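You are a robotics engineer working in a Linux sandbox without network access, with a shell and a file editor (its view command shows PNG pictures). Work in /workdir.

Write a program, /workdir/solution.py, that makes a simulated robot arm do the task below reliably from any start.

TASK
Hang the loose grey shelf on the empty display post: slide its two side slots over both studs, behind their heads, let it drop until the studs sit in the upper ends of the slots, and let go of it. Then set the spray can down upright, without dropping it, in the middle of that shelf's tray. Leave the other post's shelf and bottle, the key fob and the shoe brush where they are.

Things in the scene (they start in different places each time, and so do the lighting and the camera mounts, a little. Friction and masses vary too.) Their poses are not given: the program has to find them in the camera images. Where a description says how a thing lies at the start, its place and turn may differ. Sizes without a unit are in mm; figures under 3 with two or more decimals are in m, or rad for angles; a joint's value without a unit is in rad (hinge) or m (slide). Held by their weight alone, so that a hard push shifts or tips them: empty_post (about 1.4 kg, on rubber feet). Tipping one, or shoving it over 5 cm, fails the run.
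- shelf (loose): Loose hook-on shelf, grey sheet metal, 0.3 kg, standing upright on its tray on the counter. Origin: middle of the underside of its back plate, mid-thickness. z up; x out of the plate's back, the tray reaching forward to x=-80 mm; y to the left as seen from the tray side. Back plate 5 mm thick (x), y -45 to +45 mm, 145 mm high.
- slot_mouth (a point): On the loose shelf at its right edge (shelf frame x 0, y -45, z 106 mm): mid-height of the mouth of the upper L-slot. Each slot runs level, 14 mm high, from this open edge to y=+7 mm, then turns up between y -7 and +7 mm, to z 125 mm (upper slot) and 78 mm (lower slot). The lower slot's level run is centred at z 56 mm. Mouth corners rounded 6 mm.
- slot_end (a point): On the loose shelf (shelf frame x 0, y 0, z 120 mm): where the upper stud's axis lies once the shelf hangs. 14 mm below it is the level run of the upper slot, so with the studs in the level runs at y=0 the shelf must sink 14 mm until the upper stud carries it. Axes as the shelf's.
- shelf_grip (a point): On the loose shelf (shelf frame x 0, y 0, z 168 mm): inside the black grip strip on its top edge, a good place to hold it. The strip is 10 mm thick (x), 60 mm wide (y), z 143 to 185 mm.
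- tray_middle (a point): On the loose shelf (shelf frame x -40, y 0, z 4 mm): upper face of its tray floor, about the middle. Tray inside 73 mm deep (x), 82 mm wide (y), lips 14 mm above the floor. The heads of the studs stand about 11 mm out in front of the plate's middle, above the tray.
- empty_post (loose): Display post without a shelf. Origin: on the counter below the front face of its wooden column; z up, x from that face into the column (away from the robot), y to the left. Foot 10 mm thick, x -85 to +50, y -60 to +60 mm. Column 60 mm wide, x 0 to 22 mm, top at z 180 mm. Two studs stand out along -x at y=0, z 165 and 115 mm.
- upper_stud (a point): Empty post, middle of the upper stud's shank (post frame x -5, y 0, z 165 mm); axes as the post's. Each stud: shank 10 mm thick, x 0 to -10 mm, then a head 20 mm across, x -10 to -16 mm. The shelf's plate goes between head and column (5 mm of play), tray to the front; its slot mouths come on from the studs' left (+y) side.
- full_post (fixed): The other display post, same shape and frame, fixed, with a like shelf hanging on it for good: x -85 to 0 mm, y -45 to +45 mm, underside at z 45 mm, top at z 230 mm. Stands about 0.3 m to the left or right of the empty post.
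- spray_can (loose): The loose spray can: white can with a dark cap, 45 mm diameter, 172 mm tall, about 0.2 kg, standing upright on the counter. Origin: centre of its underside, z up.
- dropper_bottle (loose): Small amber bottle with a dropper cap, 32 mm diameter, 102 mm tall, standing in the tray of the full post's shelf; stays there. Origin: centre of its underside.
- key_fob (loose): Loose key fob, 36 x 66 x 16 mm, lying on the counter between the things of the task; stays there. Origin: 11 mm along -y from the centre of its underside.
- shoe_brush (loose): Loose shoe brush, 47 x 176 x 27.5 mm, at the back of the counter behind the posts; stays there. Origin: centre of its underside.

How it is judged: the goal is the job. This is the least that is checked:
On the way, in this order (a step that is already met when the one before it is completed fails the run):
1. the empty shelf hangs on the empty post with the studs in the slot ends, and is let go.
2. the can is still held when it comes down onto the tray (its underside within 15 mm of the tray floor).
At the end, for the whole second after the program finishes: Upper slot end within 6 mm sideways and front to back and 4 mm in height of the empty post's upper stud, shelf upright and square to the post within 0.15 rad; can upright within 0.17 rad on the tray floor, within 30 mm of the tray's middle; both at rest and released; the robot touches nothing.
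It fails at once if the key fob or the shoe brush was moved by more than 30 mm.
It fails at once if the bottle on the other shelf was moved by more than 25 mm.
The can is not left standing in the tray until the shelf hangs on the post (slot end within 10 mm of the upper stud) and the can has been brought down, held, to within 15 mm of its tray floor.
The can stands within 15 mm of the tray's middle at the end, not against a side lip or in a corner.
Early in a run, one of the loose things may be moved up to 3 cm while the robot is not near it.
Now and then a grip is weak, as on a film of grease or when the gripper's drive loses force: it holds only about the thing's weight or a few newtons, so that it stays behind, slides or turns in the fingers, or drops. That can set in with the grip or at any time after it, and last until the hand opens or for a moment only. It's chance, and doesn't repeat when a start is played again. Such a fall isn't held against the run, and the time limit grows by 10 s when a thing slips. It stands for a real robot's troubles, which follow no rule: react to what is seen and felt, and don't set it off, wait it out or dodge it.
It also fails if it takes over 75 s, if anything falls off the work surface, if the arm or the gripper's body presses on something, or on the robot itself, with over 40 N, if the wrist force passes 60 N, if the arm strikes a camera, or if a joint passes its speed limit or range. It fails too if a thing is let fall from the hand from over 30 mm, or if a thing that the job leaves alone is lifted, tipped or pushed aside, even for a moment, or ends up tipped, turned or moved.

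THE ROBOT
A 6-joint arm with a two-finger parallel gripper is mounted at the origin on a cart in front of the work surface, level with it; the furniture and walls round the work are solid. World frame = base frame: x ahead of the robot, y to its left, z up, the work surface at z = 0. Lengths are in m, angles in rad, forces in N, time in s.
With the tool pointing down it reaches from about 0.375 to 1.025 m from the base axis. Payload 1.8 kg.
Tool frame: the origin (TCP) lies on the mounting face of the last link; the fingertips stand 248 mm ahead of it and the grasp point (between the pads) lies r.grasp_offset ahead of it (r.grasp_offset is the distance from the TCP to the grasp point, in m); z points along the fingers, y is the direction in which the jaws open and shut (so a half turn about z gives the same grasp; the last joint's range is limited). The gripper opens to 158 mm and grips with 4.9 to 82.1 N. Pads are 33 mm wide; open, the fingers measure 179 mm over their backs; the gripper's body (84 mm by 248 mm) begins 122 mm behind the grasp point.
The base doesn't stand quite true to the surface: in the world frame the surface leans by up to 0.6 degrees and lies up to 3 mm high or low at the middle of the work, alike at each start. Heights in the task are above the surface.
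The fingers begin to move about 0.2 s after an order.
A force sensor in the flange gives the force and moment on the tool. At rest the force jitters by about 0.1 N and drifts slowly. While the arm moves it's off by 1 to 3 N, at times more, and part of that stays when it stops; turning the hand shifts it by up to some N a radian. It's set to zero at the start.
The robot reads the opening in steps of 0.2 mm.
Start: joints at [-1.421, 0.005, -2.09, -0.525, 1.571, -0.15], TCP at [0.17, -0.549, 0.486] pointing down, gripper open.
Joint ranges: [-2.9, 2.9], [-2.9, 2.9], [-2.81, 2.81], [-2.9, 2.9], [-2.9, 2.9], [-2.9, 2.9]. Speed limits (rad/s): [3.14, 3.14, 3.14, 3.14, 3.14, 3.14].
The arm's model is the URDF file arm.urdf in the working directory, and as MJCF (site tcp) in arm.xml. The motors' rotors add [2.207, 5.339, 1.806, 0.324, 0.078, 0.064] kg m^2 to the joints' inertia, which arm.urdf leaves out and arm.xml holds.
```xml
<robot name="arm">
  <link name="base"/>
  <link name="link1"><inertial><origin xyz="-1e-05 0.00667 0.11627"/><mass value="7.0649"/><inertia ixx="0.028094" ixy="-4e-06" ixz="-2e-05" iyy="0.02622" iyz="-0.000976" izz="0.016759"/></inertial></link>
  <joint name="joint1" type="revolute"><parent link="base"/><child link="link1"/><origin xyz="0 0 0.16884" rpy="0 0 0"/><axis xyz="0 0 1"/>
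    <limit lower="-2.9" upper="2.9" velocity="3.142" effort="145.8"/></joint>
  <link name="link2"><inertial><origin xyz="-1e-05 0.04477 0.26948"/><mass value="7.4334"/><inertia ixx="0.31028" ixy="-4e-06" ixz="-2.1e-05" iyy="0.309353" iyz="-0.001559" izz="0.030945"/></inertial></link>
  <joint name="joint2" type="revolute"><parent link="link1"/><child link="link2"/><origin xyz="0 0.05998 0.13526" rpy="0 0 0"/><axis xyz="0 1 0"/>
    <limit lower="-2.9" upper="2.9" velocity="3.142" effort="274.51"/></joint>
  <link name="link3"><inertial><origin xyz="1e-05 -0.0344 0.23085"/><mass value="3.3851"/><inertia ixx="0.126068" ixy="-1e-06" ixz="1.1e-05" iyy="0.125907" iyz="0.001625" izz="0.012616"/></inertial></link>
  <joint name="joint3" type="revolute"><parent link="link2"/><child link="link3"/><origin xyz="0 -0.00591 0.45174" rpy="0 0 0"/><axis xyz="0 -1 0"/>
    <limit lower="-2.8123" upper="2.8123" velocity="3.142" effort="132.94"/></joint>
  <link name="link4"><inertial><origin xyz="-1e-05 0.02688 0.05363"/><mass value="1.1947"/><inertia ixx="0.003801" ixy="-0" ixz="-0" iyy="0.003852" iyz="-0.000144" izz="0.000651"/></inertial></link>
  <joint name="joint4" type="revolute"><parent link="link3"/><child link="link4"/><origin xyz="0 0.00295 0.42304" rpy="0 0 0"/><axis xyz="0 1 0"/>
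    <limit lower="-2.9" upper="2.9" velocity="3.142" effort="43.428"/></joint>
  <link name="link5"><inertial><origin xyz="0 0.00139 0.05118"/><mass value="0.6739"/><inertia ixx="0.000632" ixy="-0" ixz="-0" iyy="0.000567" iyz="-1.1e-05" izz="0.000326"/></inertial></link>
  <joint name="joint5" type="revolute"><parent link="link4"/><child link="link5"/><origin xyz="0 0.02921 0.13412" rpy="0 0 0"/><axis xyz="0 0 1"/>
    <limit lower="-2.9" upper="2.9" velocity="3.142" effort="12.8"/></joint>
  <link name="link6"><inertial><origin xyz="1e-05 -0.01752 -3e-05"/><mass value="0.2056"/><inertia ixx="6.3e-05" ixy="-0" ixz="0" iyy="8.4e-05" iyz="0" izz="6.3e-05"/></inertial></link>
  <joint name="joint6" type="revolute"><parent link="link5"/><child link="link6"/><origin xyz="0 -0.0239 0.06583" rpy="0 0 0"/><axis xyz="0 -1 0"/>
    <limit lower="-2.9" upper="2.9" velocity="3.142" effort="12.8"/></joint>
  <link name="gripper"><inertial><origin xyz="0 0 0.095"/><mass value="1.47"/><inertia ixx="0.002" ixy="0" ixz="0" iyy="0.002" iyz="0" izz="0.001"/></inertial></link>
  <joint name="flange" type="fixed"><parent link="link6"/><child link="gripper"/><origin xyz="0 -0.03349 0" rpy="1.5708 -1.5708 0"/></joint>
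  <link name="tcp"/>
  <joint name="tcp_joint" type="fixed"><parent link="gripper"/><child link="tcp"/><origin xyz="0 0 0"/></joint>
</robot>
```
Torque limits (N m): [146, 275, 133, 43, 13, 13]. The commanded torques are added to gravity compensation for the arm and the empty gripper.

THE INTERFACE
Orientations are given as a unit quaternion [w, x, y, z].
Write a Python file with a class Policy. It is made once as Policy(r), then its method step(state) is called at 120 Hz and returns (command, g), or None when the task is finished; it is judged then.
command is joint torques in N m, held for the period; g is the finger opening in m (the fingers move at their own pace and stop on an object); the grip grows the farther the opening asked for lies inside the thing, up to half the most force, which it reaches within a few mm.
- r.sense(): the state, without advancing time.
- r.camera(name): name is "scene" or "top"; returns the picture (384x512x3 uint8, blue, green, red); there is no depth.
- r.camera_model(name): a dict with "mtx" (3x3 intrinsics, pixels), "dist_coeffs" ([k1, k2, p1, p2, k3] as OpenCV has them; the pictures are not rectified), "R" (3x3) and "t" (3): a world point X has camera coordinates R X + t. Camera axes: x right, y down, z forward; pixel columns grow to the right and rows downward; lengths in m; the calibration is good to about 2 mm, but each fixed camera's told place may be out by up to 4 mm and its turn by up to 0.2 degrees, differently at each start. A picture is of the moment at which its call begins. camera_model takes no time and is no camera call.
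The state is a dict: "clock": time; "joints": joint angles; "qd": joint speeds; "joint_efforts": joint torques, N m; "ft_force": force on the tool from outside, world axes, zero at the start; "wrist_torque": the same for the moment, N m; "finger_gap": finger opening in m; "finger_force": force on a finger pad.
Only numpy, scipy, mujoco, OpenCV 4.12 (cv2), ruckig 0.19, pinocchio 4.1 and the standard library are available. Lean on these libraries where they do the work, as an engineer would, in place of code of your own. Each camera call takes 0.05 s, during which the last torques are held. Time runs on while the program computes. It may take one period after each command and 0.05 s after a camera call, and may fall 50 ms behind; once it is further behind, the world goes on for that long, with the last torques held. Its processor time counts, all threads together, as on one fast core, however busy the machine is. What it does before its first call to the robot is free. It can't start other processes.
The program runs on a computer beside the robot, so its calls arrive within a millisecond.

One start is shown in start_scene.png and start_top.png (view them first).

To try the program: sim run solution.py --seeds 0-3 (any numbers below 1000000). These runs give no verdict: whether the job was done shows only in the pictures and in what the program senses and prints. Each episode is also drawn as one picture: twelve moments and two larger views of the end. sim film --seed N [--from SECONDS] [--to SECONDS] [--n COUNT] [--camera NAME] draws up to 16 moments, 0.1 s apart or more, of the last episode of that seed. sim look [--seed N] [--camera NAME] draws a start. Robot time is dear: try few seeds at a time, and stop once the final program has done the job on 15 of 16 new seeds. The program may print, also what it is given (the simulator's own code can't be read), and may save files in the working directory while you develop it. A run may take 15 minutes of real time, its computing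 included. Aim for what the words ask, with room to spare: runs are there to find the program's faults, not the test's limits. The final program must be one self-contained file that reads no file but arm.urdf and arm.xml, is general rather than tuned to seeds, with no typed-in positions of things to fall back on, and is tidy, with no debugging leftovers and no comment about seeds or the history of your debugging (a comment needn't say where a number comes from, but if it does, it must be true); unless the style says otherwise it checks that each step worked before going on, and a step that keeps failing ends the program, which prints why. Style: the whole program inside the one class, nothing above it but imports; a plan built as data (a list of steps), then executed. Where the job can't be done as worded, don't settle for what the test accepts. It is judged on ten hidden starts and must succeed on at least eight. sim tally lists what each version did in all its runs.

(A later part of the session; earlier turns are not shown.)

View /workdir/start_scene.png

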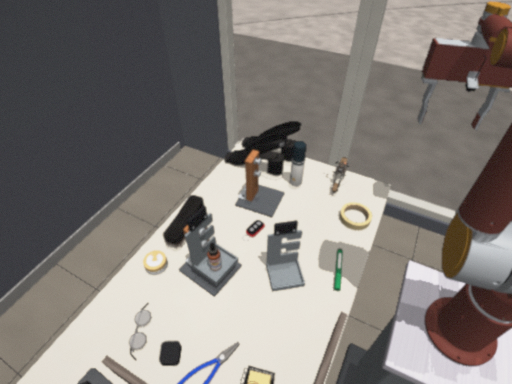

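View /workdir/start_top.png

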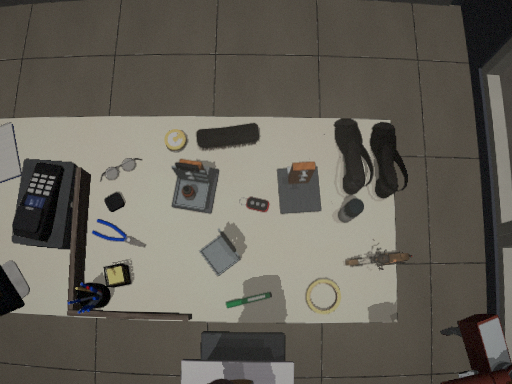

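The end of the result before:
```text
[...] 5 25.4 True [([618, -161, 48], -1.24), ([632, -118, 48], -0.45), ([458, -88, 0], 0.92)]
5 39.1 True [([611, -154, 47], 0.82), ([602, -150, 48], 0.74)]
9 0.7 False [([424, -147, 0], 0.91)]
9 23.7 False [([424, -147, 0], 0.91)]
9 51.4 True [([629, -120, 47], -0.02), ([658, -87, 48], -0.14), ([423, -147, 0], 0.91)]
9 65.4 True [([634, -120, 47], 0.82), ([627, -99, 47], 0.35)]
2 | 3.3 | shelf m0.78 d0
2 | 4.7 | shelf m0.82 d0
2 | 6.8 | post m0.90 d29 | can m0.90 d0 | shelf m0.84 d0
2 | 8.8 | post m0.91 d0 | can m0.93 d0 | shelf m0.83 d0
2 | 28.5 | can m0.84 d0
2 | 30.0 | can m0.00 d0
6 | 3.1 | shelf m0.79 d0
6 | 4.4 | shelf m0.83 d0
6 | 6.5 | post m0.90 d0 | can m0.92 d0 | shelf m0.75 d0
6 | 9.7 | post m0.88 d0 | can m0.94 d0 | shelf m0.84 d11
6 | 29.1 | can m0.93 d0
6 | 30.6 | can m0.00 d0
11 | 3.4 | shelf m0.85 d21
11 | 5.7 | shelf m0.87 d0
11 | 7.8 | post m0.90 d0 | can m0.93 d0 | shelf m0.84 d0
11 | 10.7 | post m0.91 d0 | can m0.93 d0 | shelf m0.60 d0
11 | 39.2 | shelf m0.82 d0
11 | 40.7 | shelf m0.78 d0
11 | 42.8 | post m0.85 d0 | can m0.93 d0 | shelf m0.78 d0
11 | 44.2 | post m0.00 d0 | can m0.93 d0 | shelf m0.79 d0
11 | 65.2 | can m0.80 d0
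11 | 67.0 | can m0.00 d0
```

```bash
cd /workdir && md5sum solution.py; sim run solution.py --seeds 300-307 | tee final3.log | grep -v drawn
```

```text
dd4269bd99d1e54f2be2ca371cf0c8db  solution.py
seed 300: ran (53.87 s, 2.12 s of it while the program computed)
  peaks (forces smoothed over 0.04 s; joint_speed as a share of its limit): {'wrist_N': 18.82, 'joint_speed': 0.6}
  printed:
    33.8 s: could not bring the can to the shelf: the grip on the can went weak
    52.4 s: the shelf hangs on the post, and the can is seen 2 mm from the tray's middle
seed 301: ran (42.97 s, 2.01 s of it while the program computed)
  peaks (forces smoothed over 0.04 s; joint_speed as a share of its limit): {'wrist_N': 3.46, 'joint_speed': 0.56}
  printed:
    41.4 s: the shelf hangs on the post, and the can is seen 2 mm from the tray's middle
seed 302: ran (41.43 s, 1.79 s of it while the program computed)
  peaks (forces smoothed over 0.04 s; joint_speed as a share of its limit): {'wrist_N': 3.8, 'joint_speed': 0.67}
  printed:
    39.9 s: the shelf hangs on the post, and the can is seen 1 mm from the tray's middle
seed 303: ran (42.65 s, 1.63 s of it while the program computed)
  peaks (forces smoothed over 0.04 s; joint_speed as a share of its limit): {'wrist_N': 3.21, 'joint_speed': 0.48}
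  printed:
    41.1 s: the shelf hangs on the post, and the can is seen 1 mm from the tray's middle
seed 304: ran (43.94 s, 1.9 s of it while the program computed)
  peaks (forces smoothed over 0.04 s; joint_speed as a share of its limit): {'wrist_N': 3.2, 'joint_speed': 0.4}
  printed:
    42.4 s: the shelf hangs on the post, and the can is seen 1 mm from the tray's middle
seed 305: ran (42.36 s, 2.09 s of it while the program computed)
  peaks (forces smoothed over 0.04 s; joint_speed as a share of its limit): {'wrist_N': 4.09, 'joint_speed': 0.67}
  printed:
    40.9 s: the shelf hangs on the post, and the can is seen 7 mm from the tray's middle
seed 306: ran (43.14 s, 1.71 s of it while the program computed)
  peaks (forces smoothed over 0.04 s; joint_speed as a share of its limit): {'wrist_N': 3.43, 'joint_speed': 0.67}
  printed:
    41.6 s: the shelf hangs on the post, and the can is seen 2 mm from the tray's middle
seed 307: ran (44.28 s, 2.0 s of it while the program computed)
  peaks (forces smoothed over 0.04 s; joint_speed as a share of its limit): {'wrist_N': 3.38, 'joint_speed': 0.38}
  printed:
    42.8 s: the shelf hangs on the post, and the can is seen 2 mm from the tray's middle
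8 run
```

```bash
cd /workdir && grep drawn final3.log; sim tally | tail -2; sim film --seed 300 --from 32.5 --to 38.5 --n 16
```

```text
seed 300 drawn, picture: /workdir/pics/film_59_300.png
seed 301 drawn, picture: /workdir/pics/film_59_301.png
seed 302 drawn, picture: /workdir/pics/film_59_302.png
seed 303 drawn, picture: /workdir/pics/film_59_303.png
seed 304 drawn, picture: /workdir/pics/film_59_304.png
seed 305 drawn, picture: /workdir/pics/film_59_305.png
seed 306 drawn, picture: /workdir/pics/film_59_306.png
seed 307 drawn, picture: /workdir/pics/film_59_307.png
version 17, dev.py: 1 runs, on seeds 204; peak wrist force 3 N, highest fall 0 mm, largest shift of a thing to be left alone 0 mm
version 18, solution.py as it stands: 8 runs, on seeds 300-307; peak wrist force 19 N, highest fall 0 mm, largest shift of a thing to be left alone 0 mm
picture: /workdir/pics/part_8_300.png
```

View /workdir/pics/part_8_300.png

View /workdir/pics/film_59_300.png

View /workdir/pics/film_59_305.png

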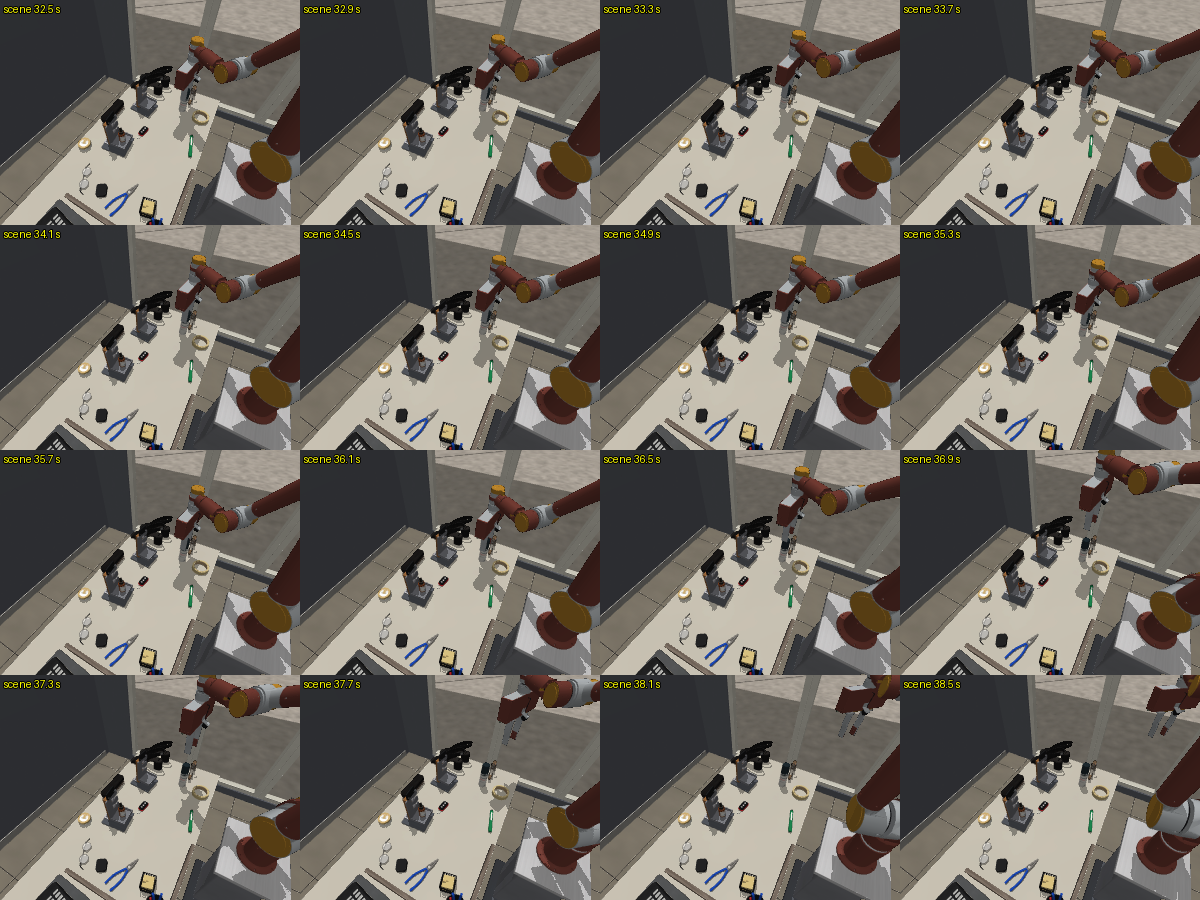

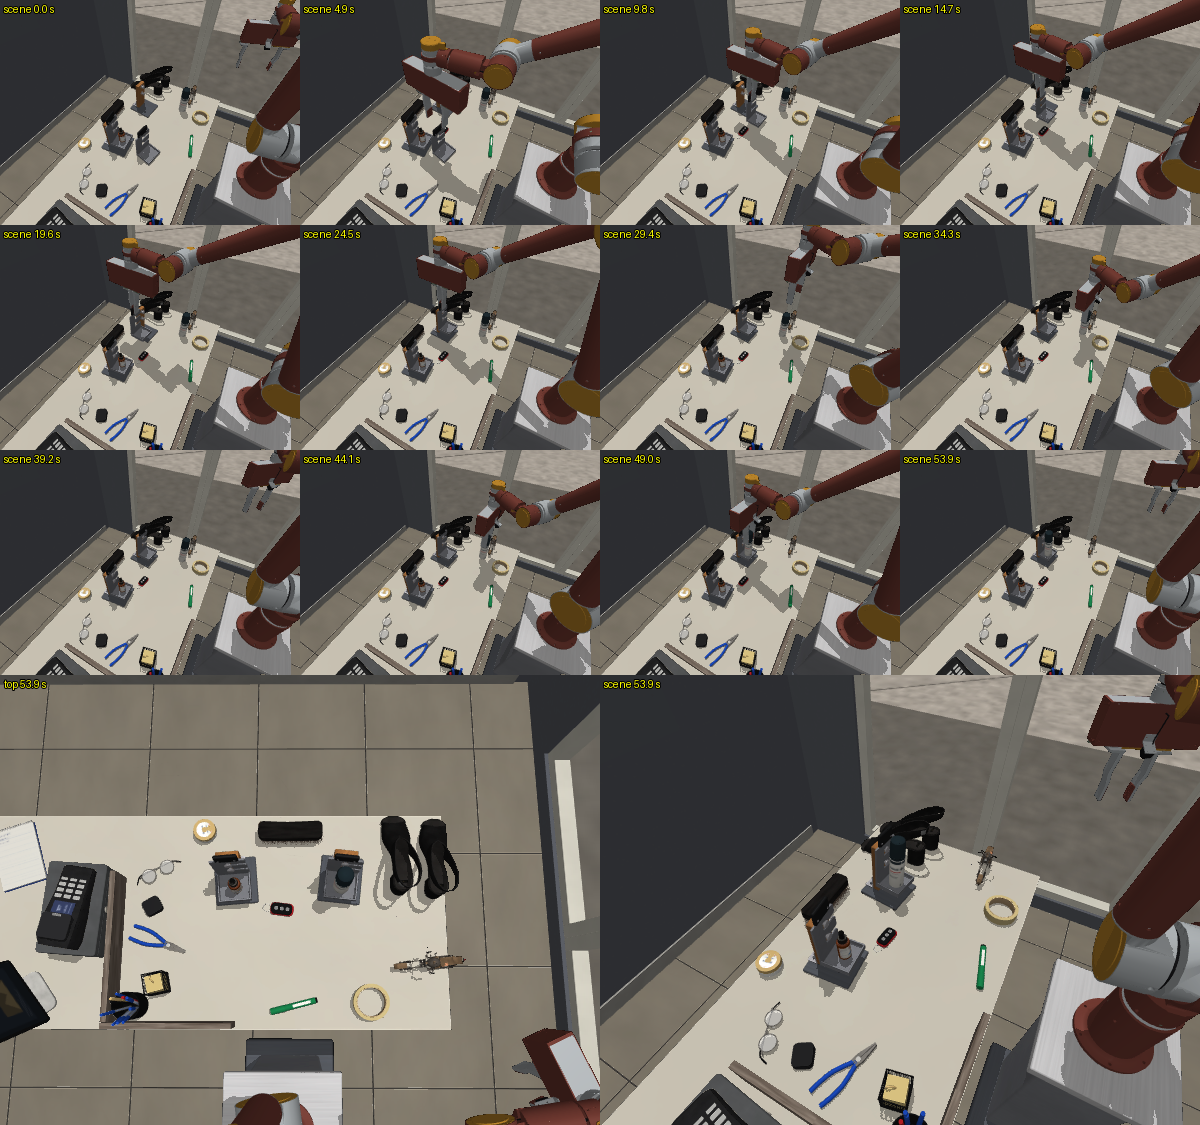

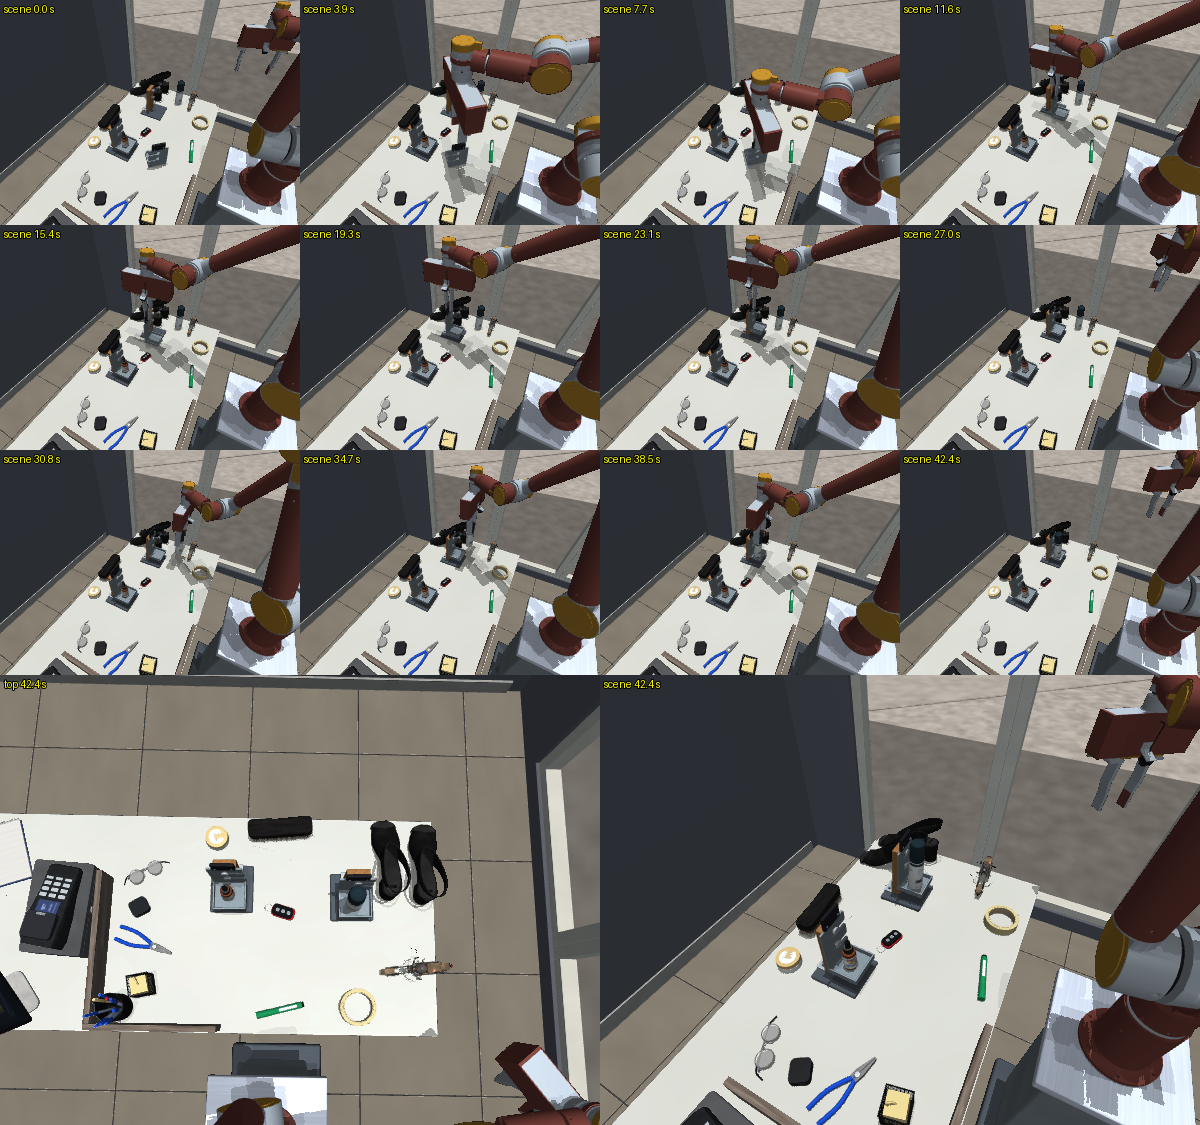

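```bash
cd /workdir && sim run solution.py --seeds 308-315 | tee -a final3.log | grep -v drawn; sim tally | tail -1; md5sum solution.py
cat > m.py <<'E'
import cv2,glob,numpy as np
for k,r in enumerate((range(300,308),range(308,316))):
    t=[]
    for s in r:
        im=cv2.imread(glob.glob(f'pics/film_*_{s}.png')[-1])
        a=im[790:970,170:440]; b=im[800:1010,770:1010]
        x=np.hstack([cv2.resize(a,(450,300),interpolation=cv2.INTER_CUBIC),cv2.resize(b,(343,300),interpolation=cv2.INTER_CUBIC)])
        cv2.putText(x,str(s),(5,22),0,.8,(0,0,255),2); t.append(x)
    cv2.imwrite(f'end{k}.png',np.vstack([np.hstack(t[i:i+2]) for i in range(0,8,2)]))
E
python m.py
```

View /workdir/end0.png

View /workdir/end1.png

```text
seed 308: ran (43.08 s, 1.85 s of it while the program computed)
  peaks (forces smoothed over 0.04 s; joint_speed as a share of its limit): {'wrist_N': 4.22, 'joint_speed': 0.6}
  printed:
    41.6 s: the shelf hangs on the post, and the can is seen 2 mm from the tray's middle
seed 309: ran (44.32 s, 1.97 s of it while the program computed)
  peaks (forces smoothed over 0.04 s; joint_speed as a share of its limit): {'wrist_N': 4.08, 'joint_speed': 0.49}
  printed:
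    42.8 s: the shelf hangs on the post, and the can is seen 1 mm from the tray's middle
seed 310: ran (58.64 s, 2.23 s of it while the program computed)
  peaks (forces smoothed over 0.04 s; joint_speed as a share of its limit): {'wrist_N': 3.4, 'joint_speed': 0.67}
  printed:
    36.1 s: could not bring the can to the shelf: the grip on the can went weak
    57.1 s: the shelf hangs on the post, and the can is seen 1 mm from the tray's middle
seed 311: ran (44.01 s, 1.89 s of it while the program computed)
  peaks (forces smoothed over 0.04 s; joint_speed as a share of its limit): {'wrist_N': 3.68, 'joint_speed': 0.67}
  printed:
    42.5 s: the shelf hangs on the post, and the can is seen 3 mm from the tray's middle
seed 312: ran (44.58 s, 1.76 s of it while the program computed)
  peaks (forces smoothed over 0.04 s; joint_speed as a share of its limit): {'wrist_N': 3.32, 'joint_speed': 0.67}
  printed:
    43.1 s: the shelf hangs on the post, and the can is seen 0 mm from the tray's middle
seed 313: ran (45.78 s, 2.33 s of it while the program computed)
  peaks (forces smoothed over 0.04 s; joint_speed as a share of its limit): {'wrist_N': 3.73, 'joint_speed': 0.67}
  printed:
    44.2 s: the shelf hangs on the post, and the can is seen 2 mm from the tray's middle
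seed 314: ran (42.54 s, 1.97 s of it while the program computed)
  peaks (forces smoothed over 0.04 s; joint_speed as a share of its limit): {'wrist_N': 3.41, 'joint_speed': 0.67}
  printed:
    41.0 s: the shelf hangs on the post, and the can is seen 2 mm from the tray's middle
seed 315: ran (46.04 s, 2.25 s of it while the program computed)
  peaks (forces smoothed over 0.04 s; joint_speed as a share of its limit): {'wrist_N': 3.7, 'joint_speed': 0.37}
  printed:
    44.5 s: the shelf hangs on the post, and the can is seen 1 mm from the tray's middle
8 run
version 18, solution.py as it stands: 16 runs, on seeds 300-315; peak wrist force 19 N, highest fall 0 mm, largest shift of a thing to be left alone 0 mm
dd4269bd99d1e54f2be2ca371cf0c8db  solution.py
```

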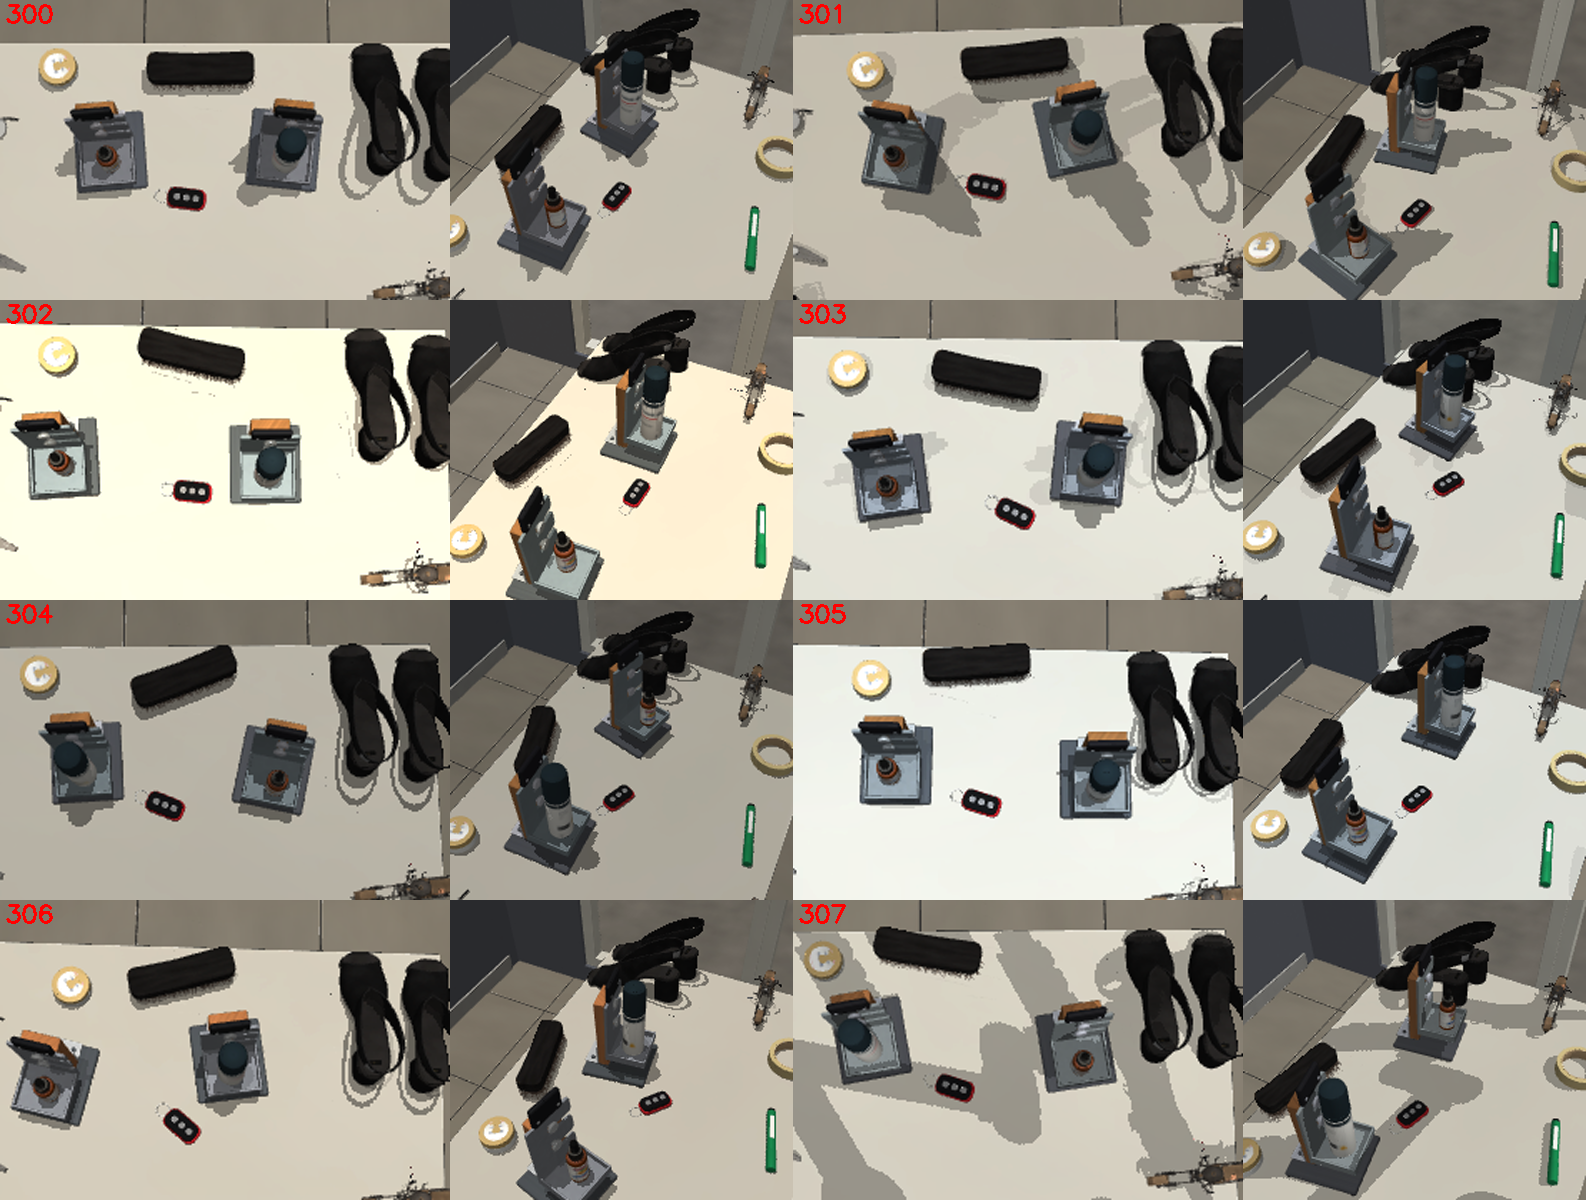

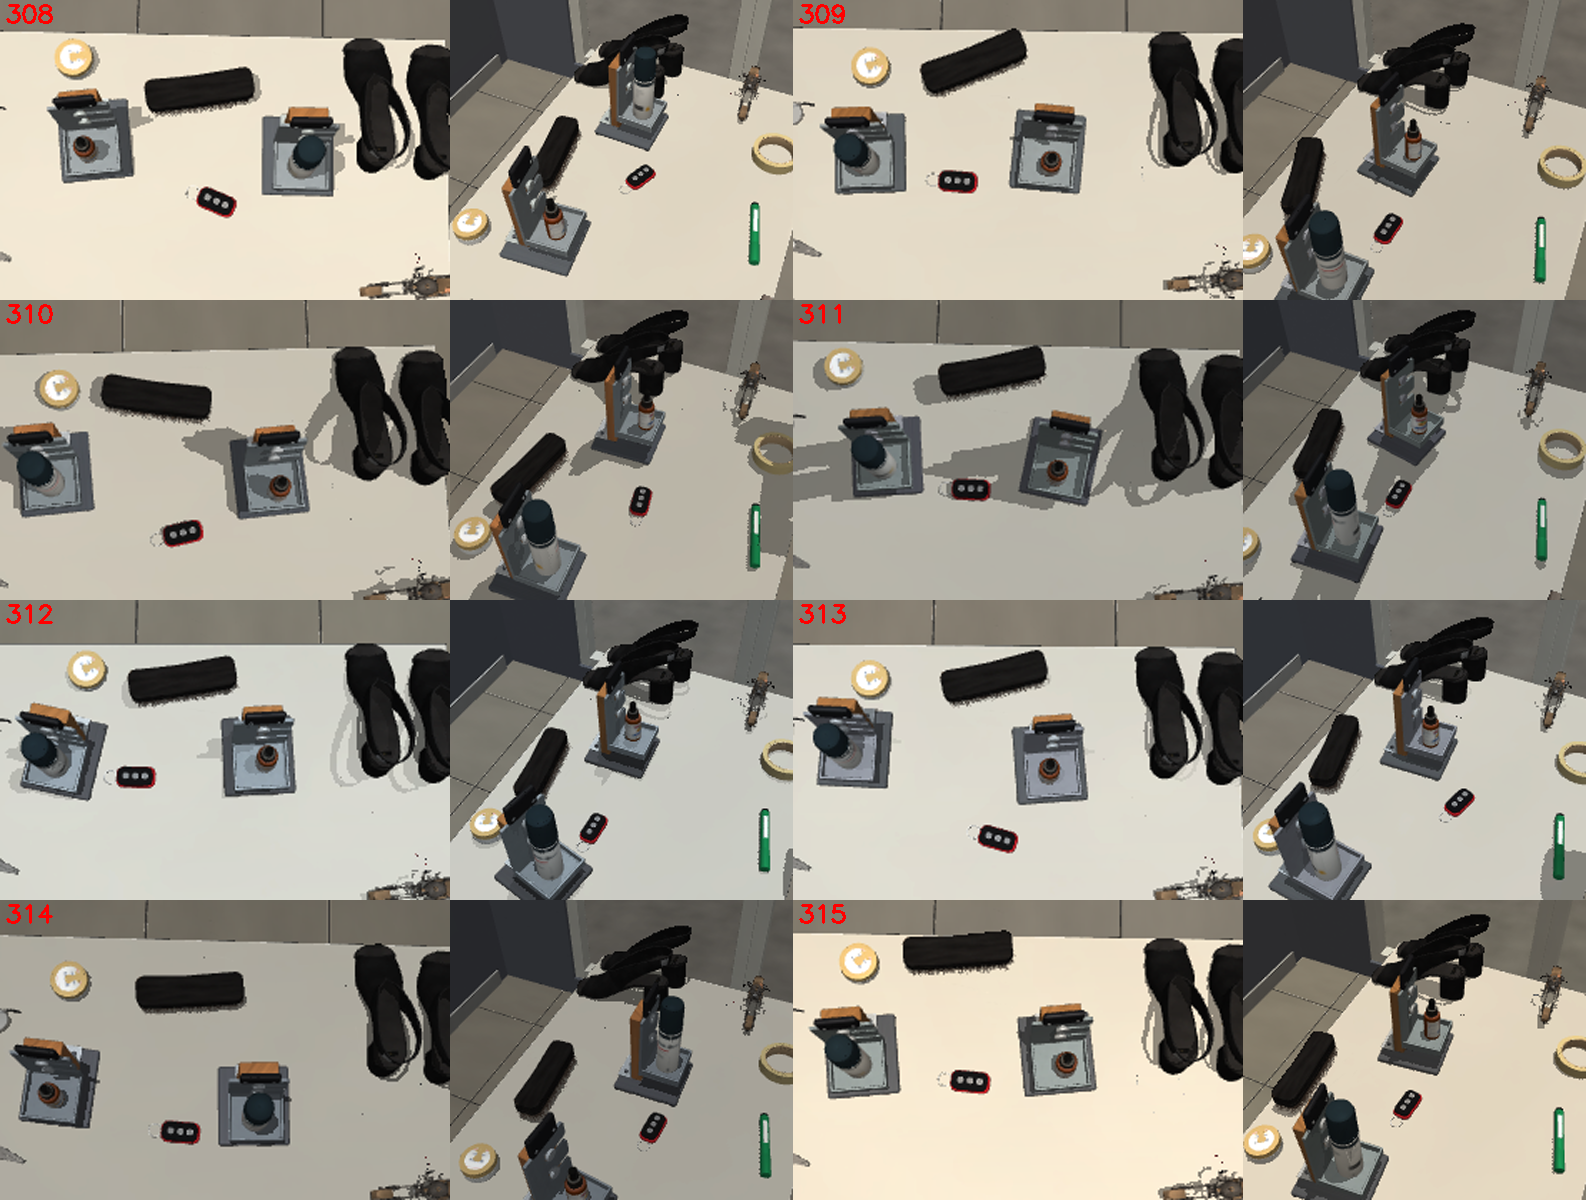

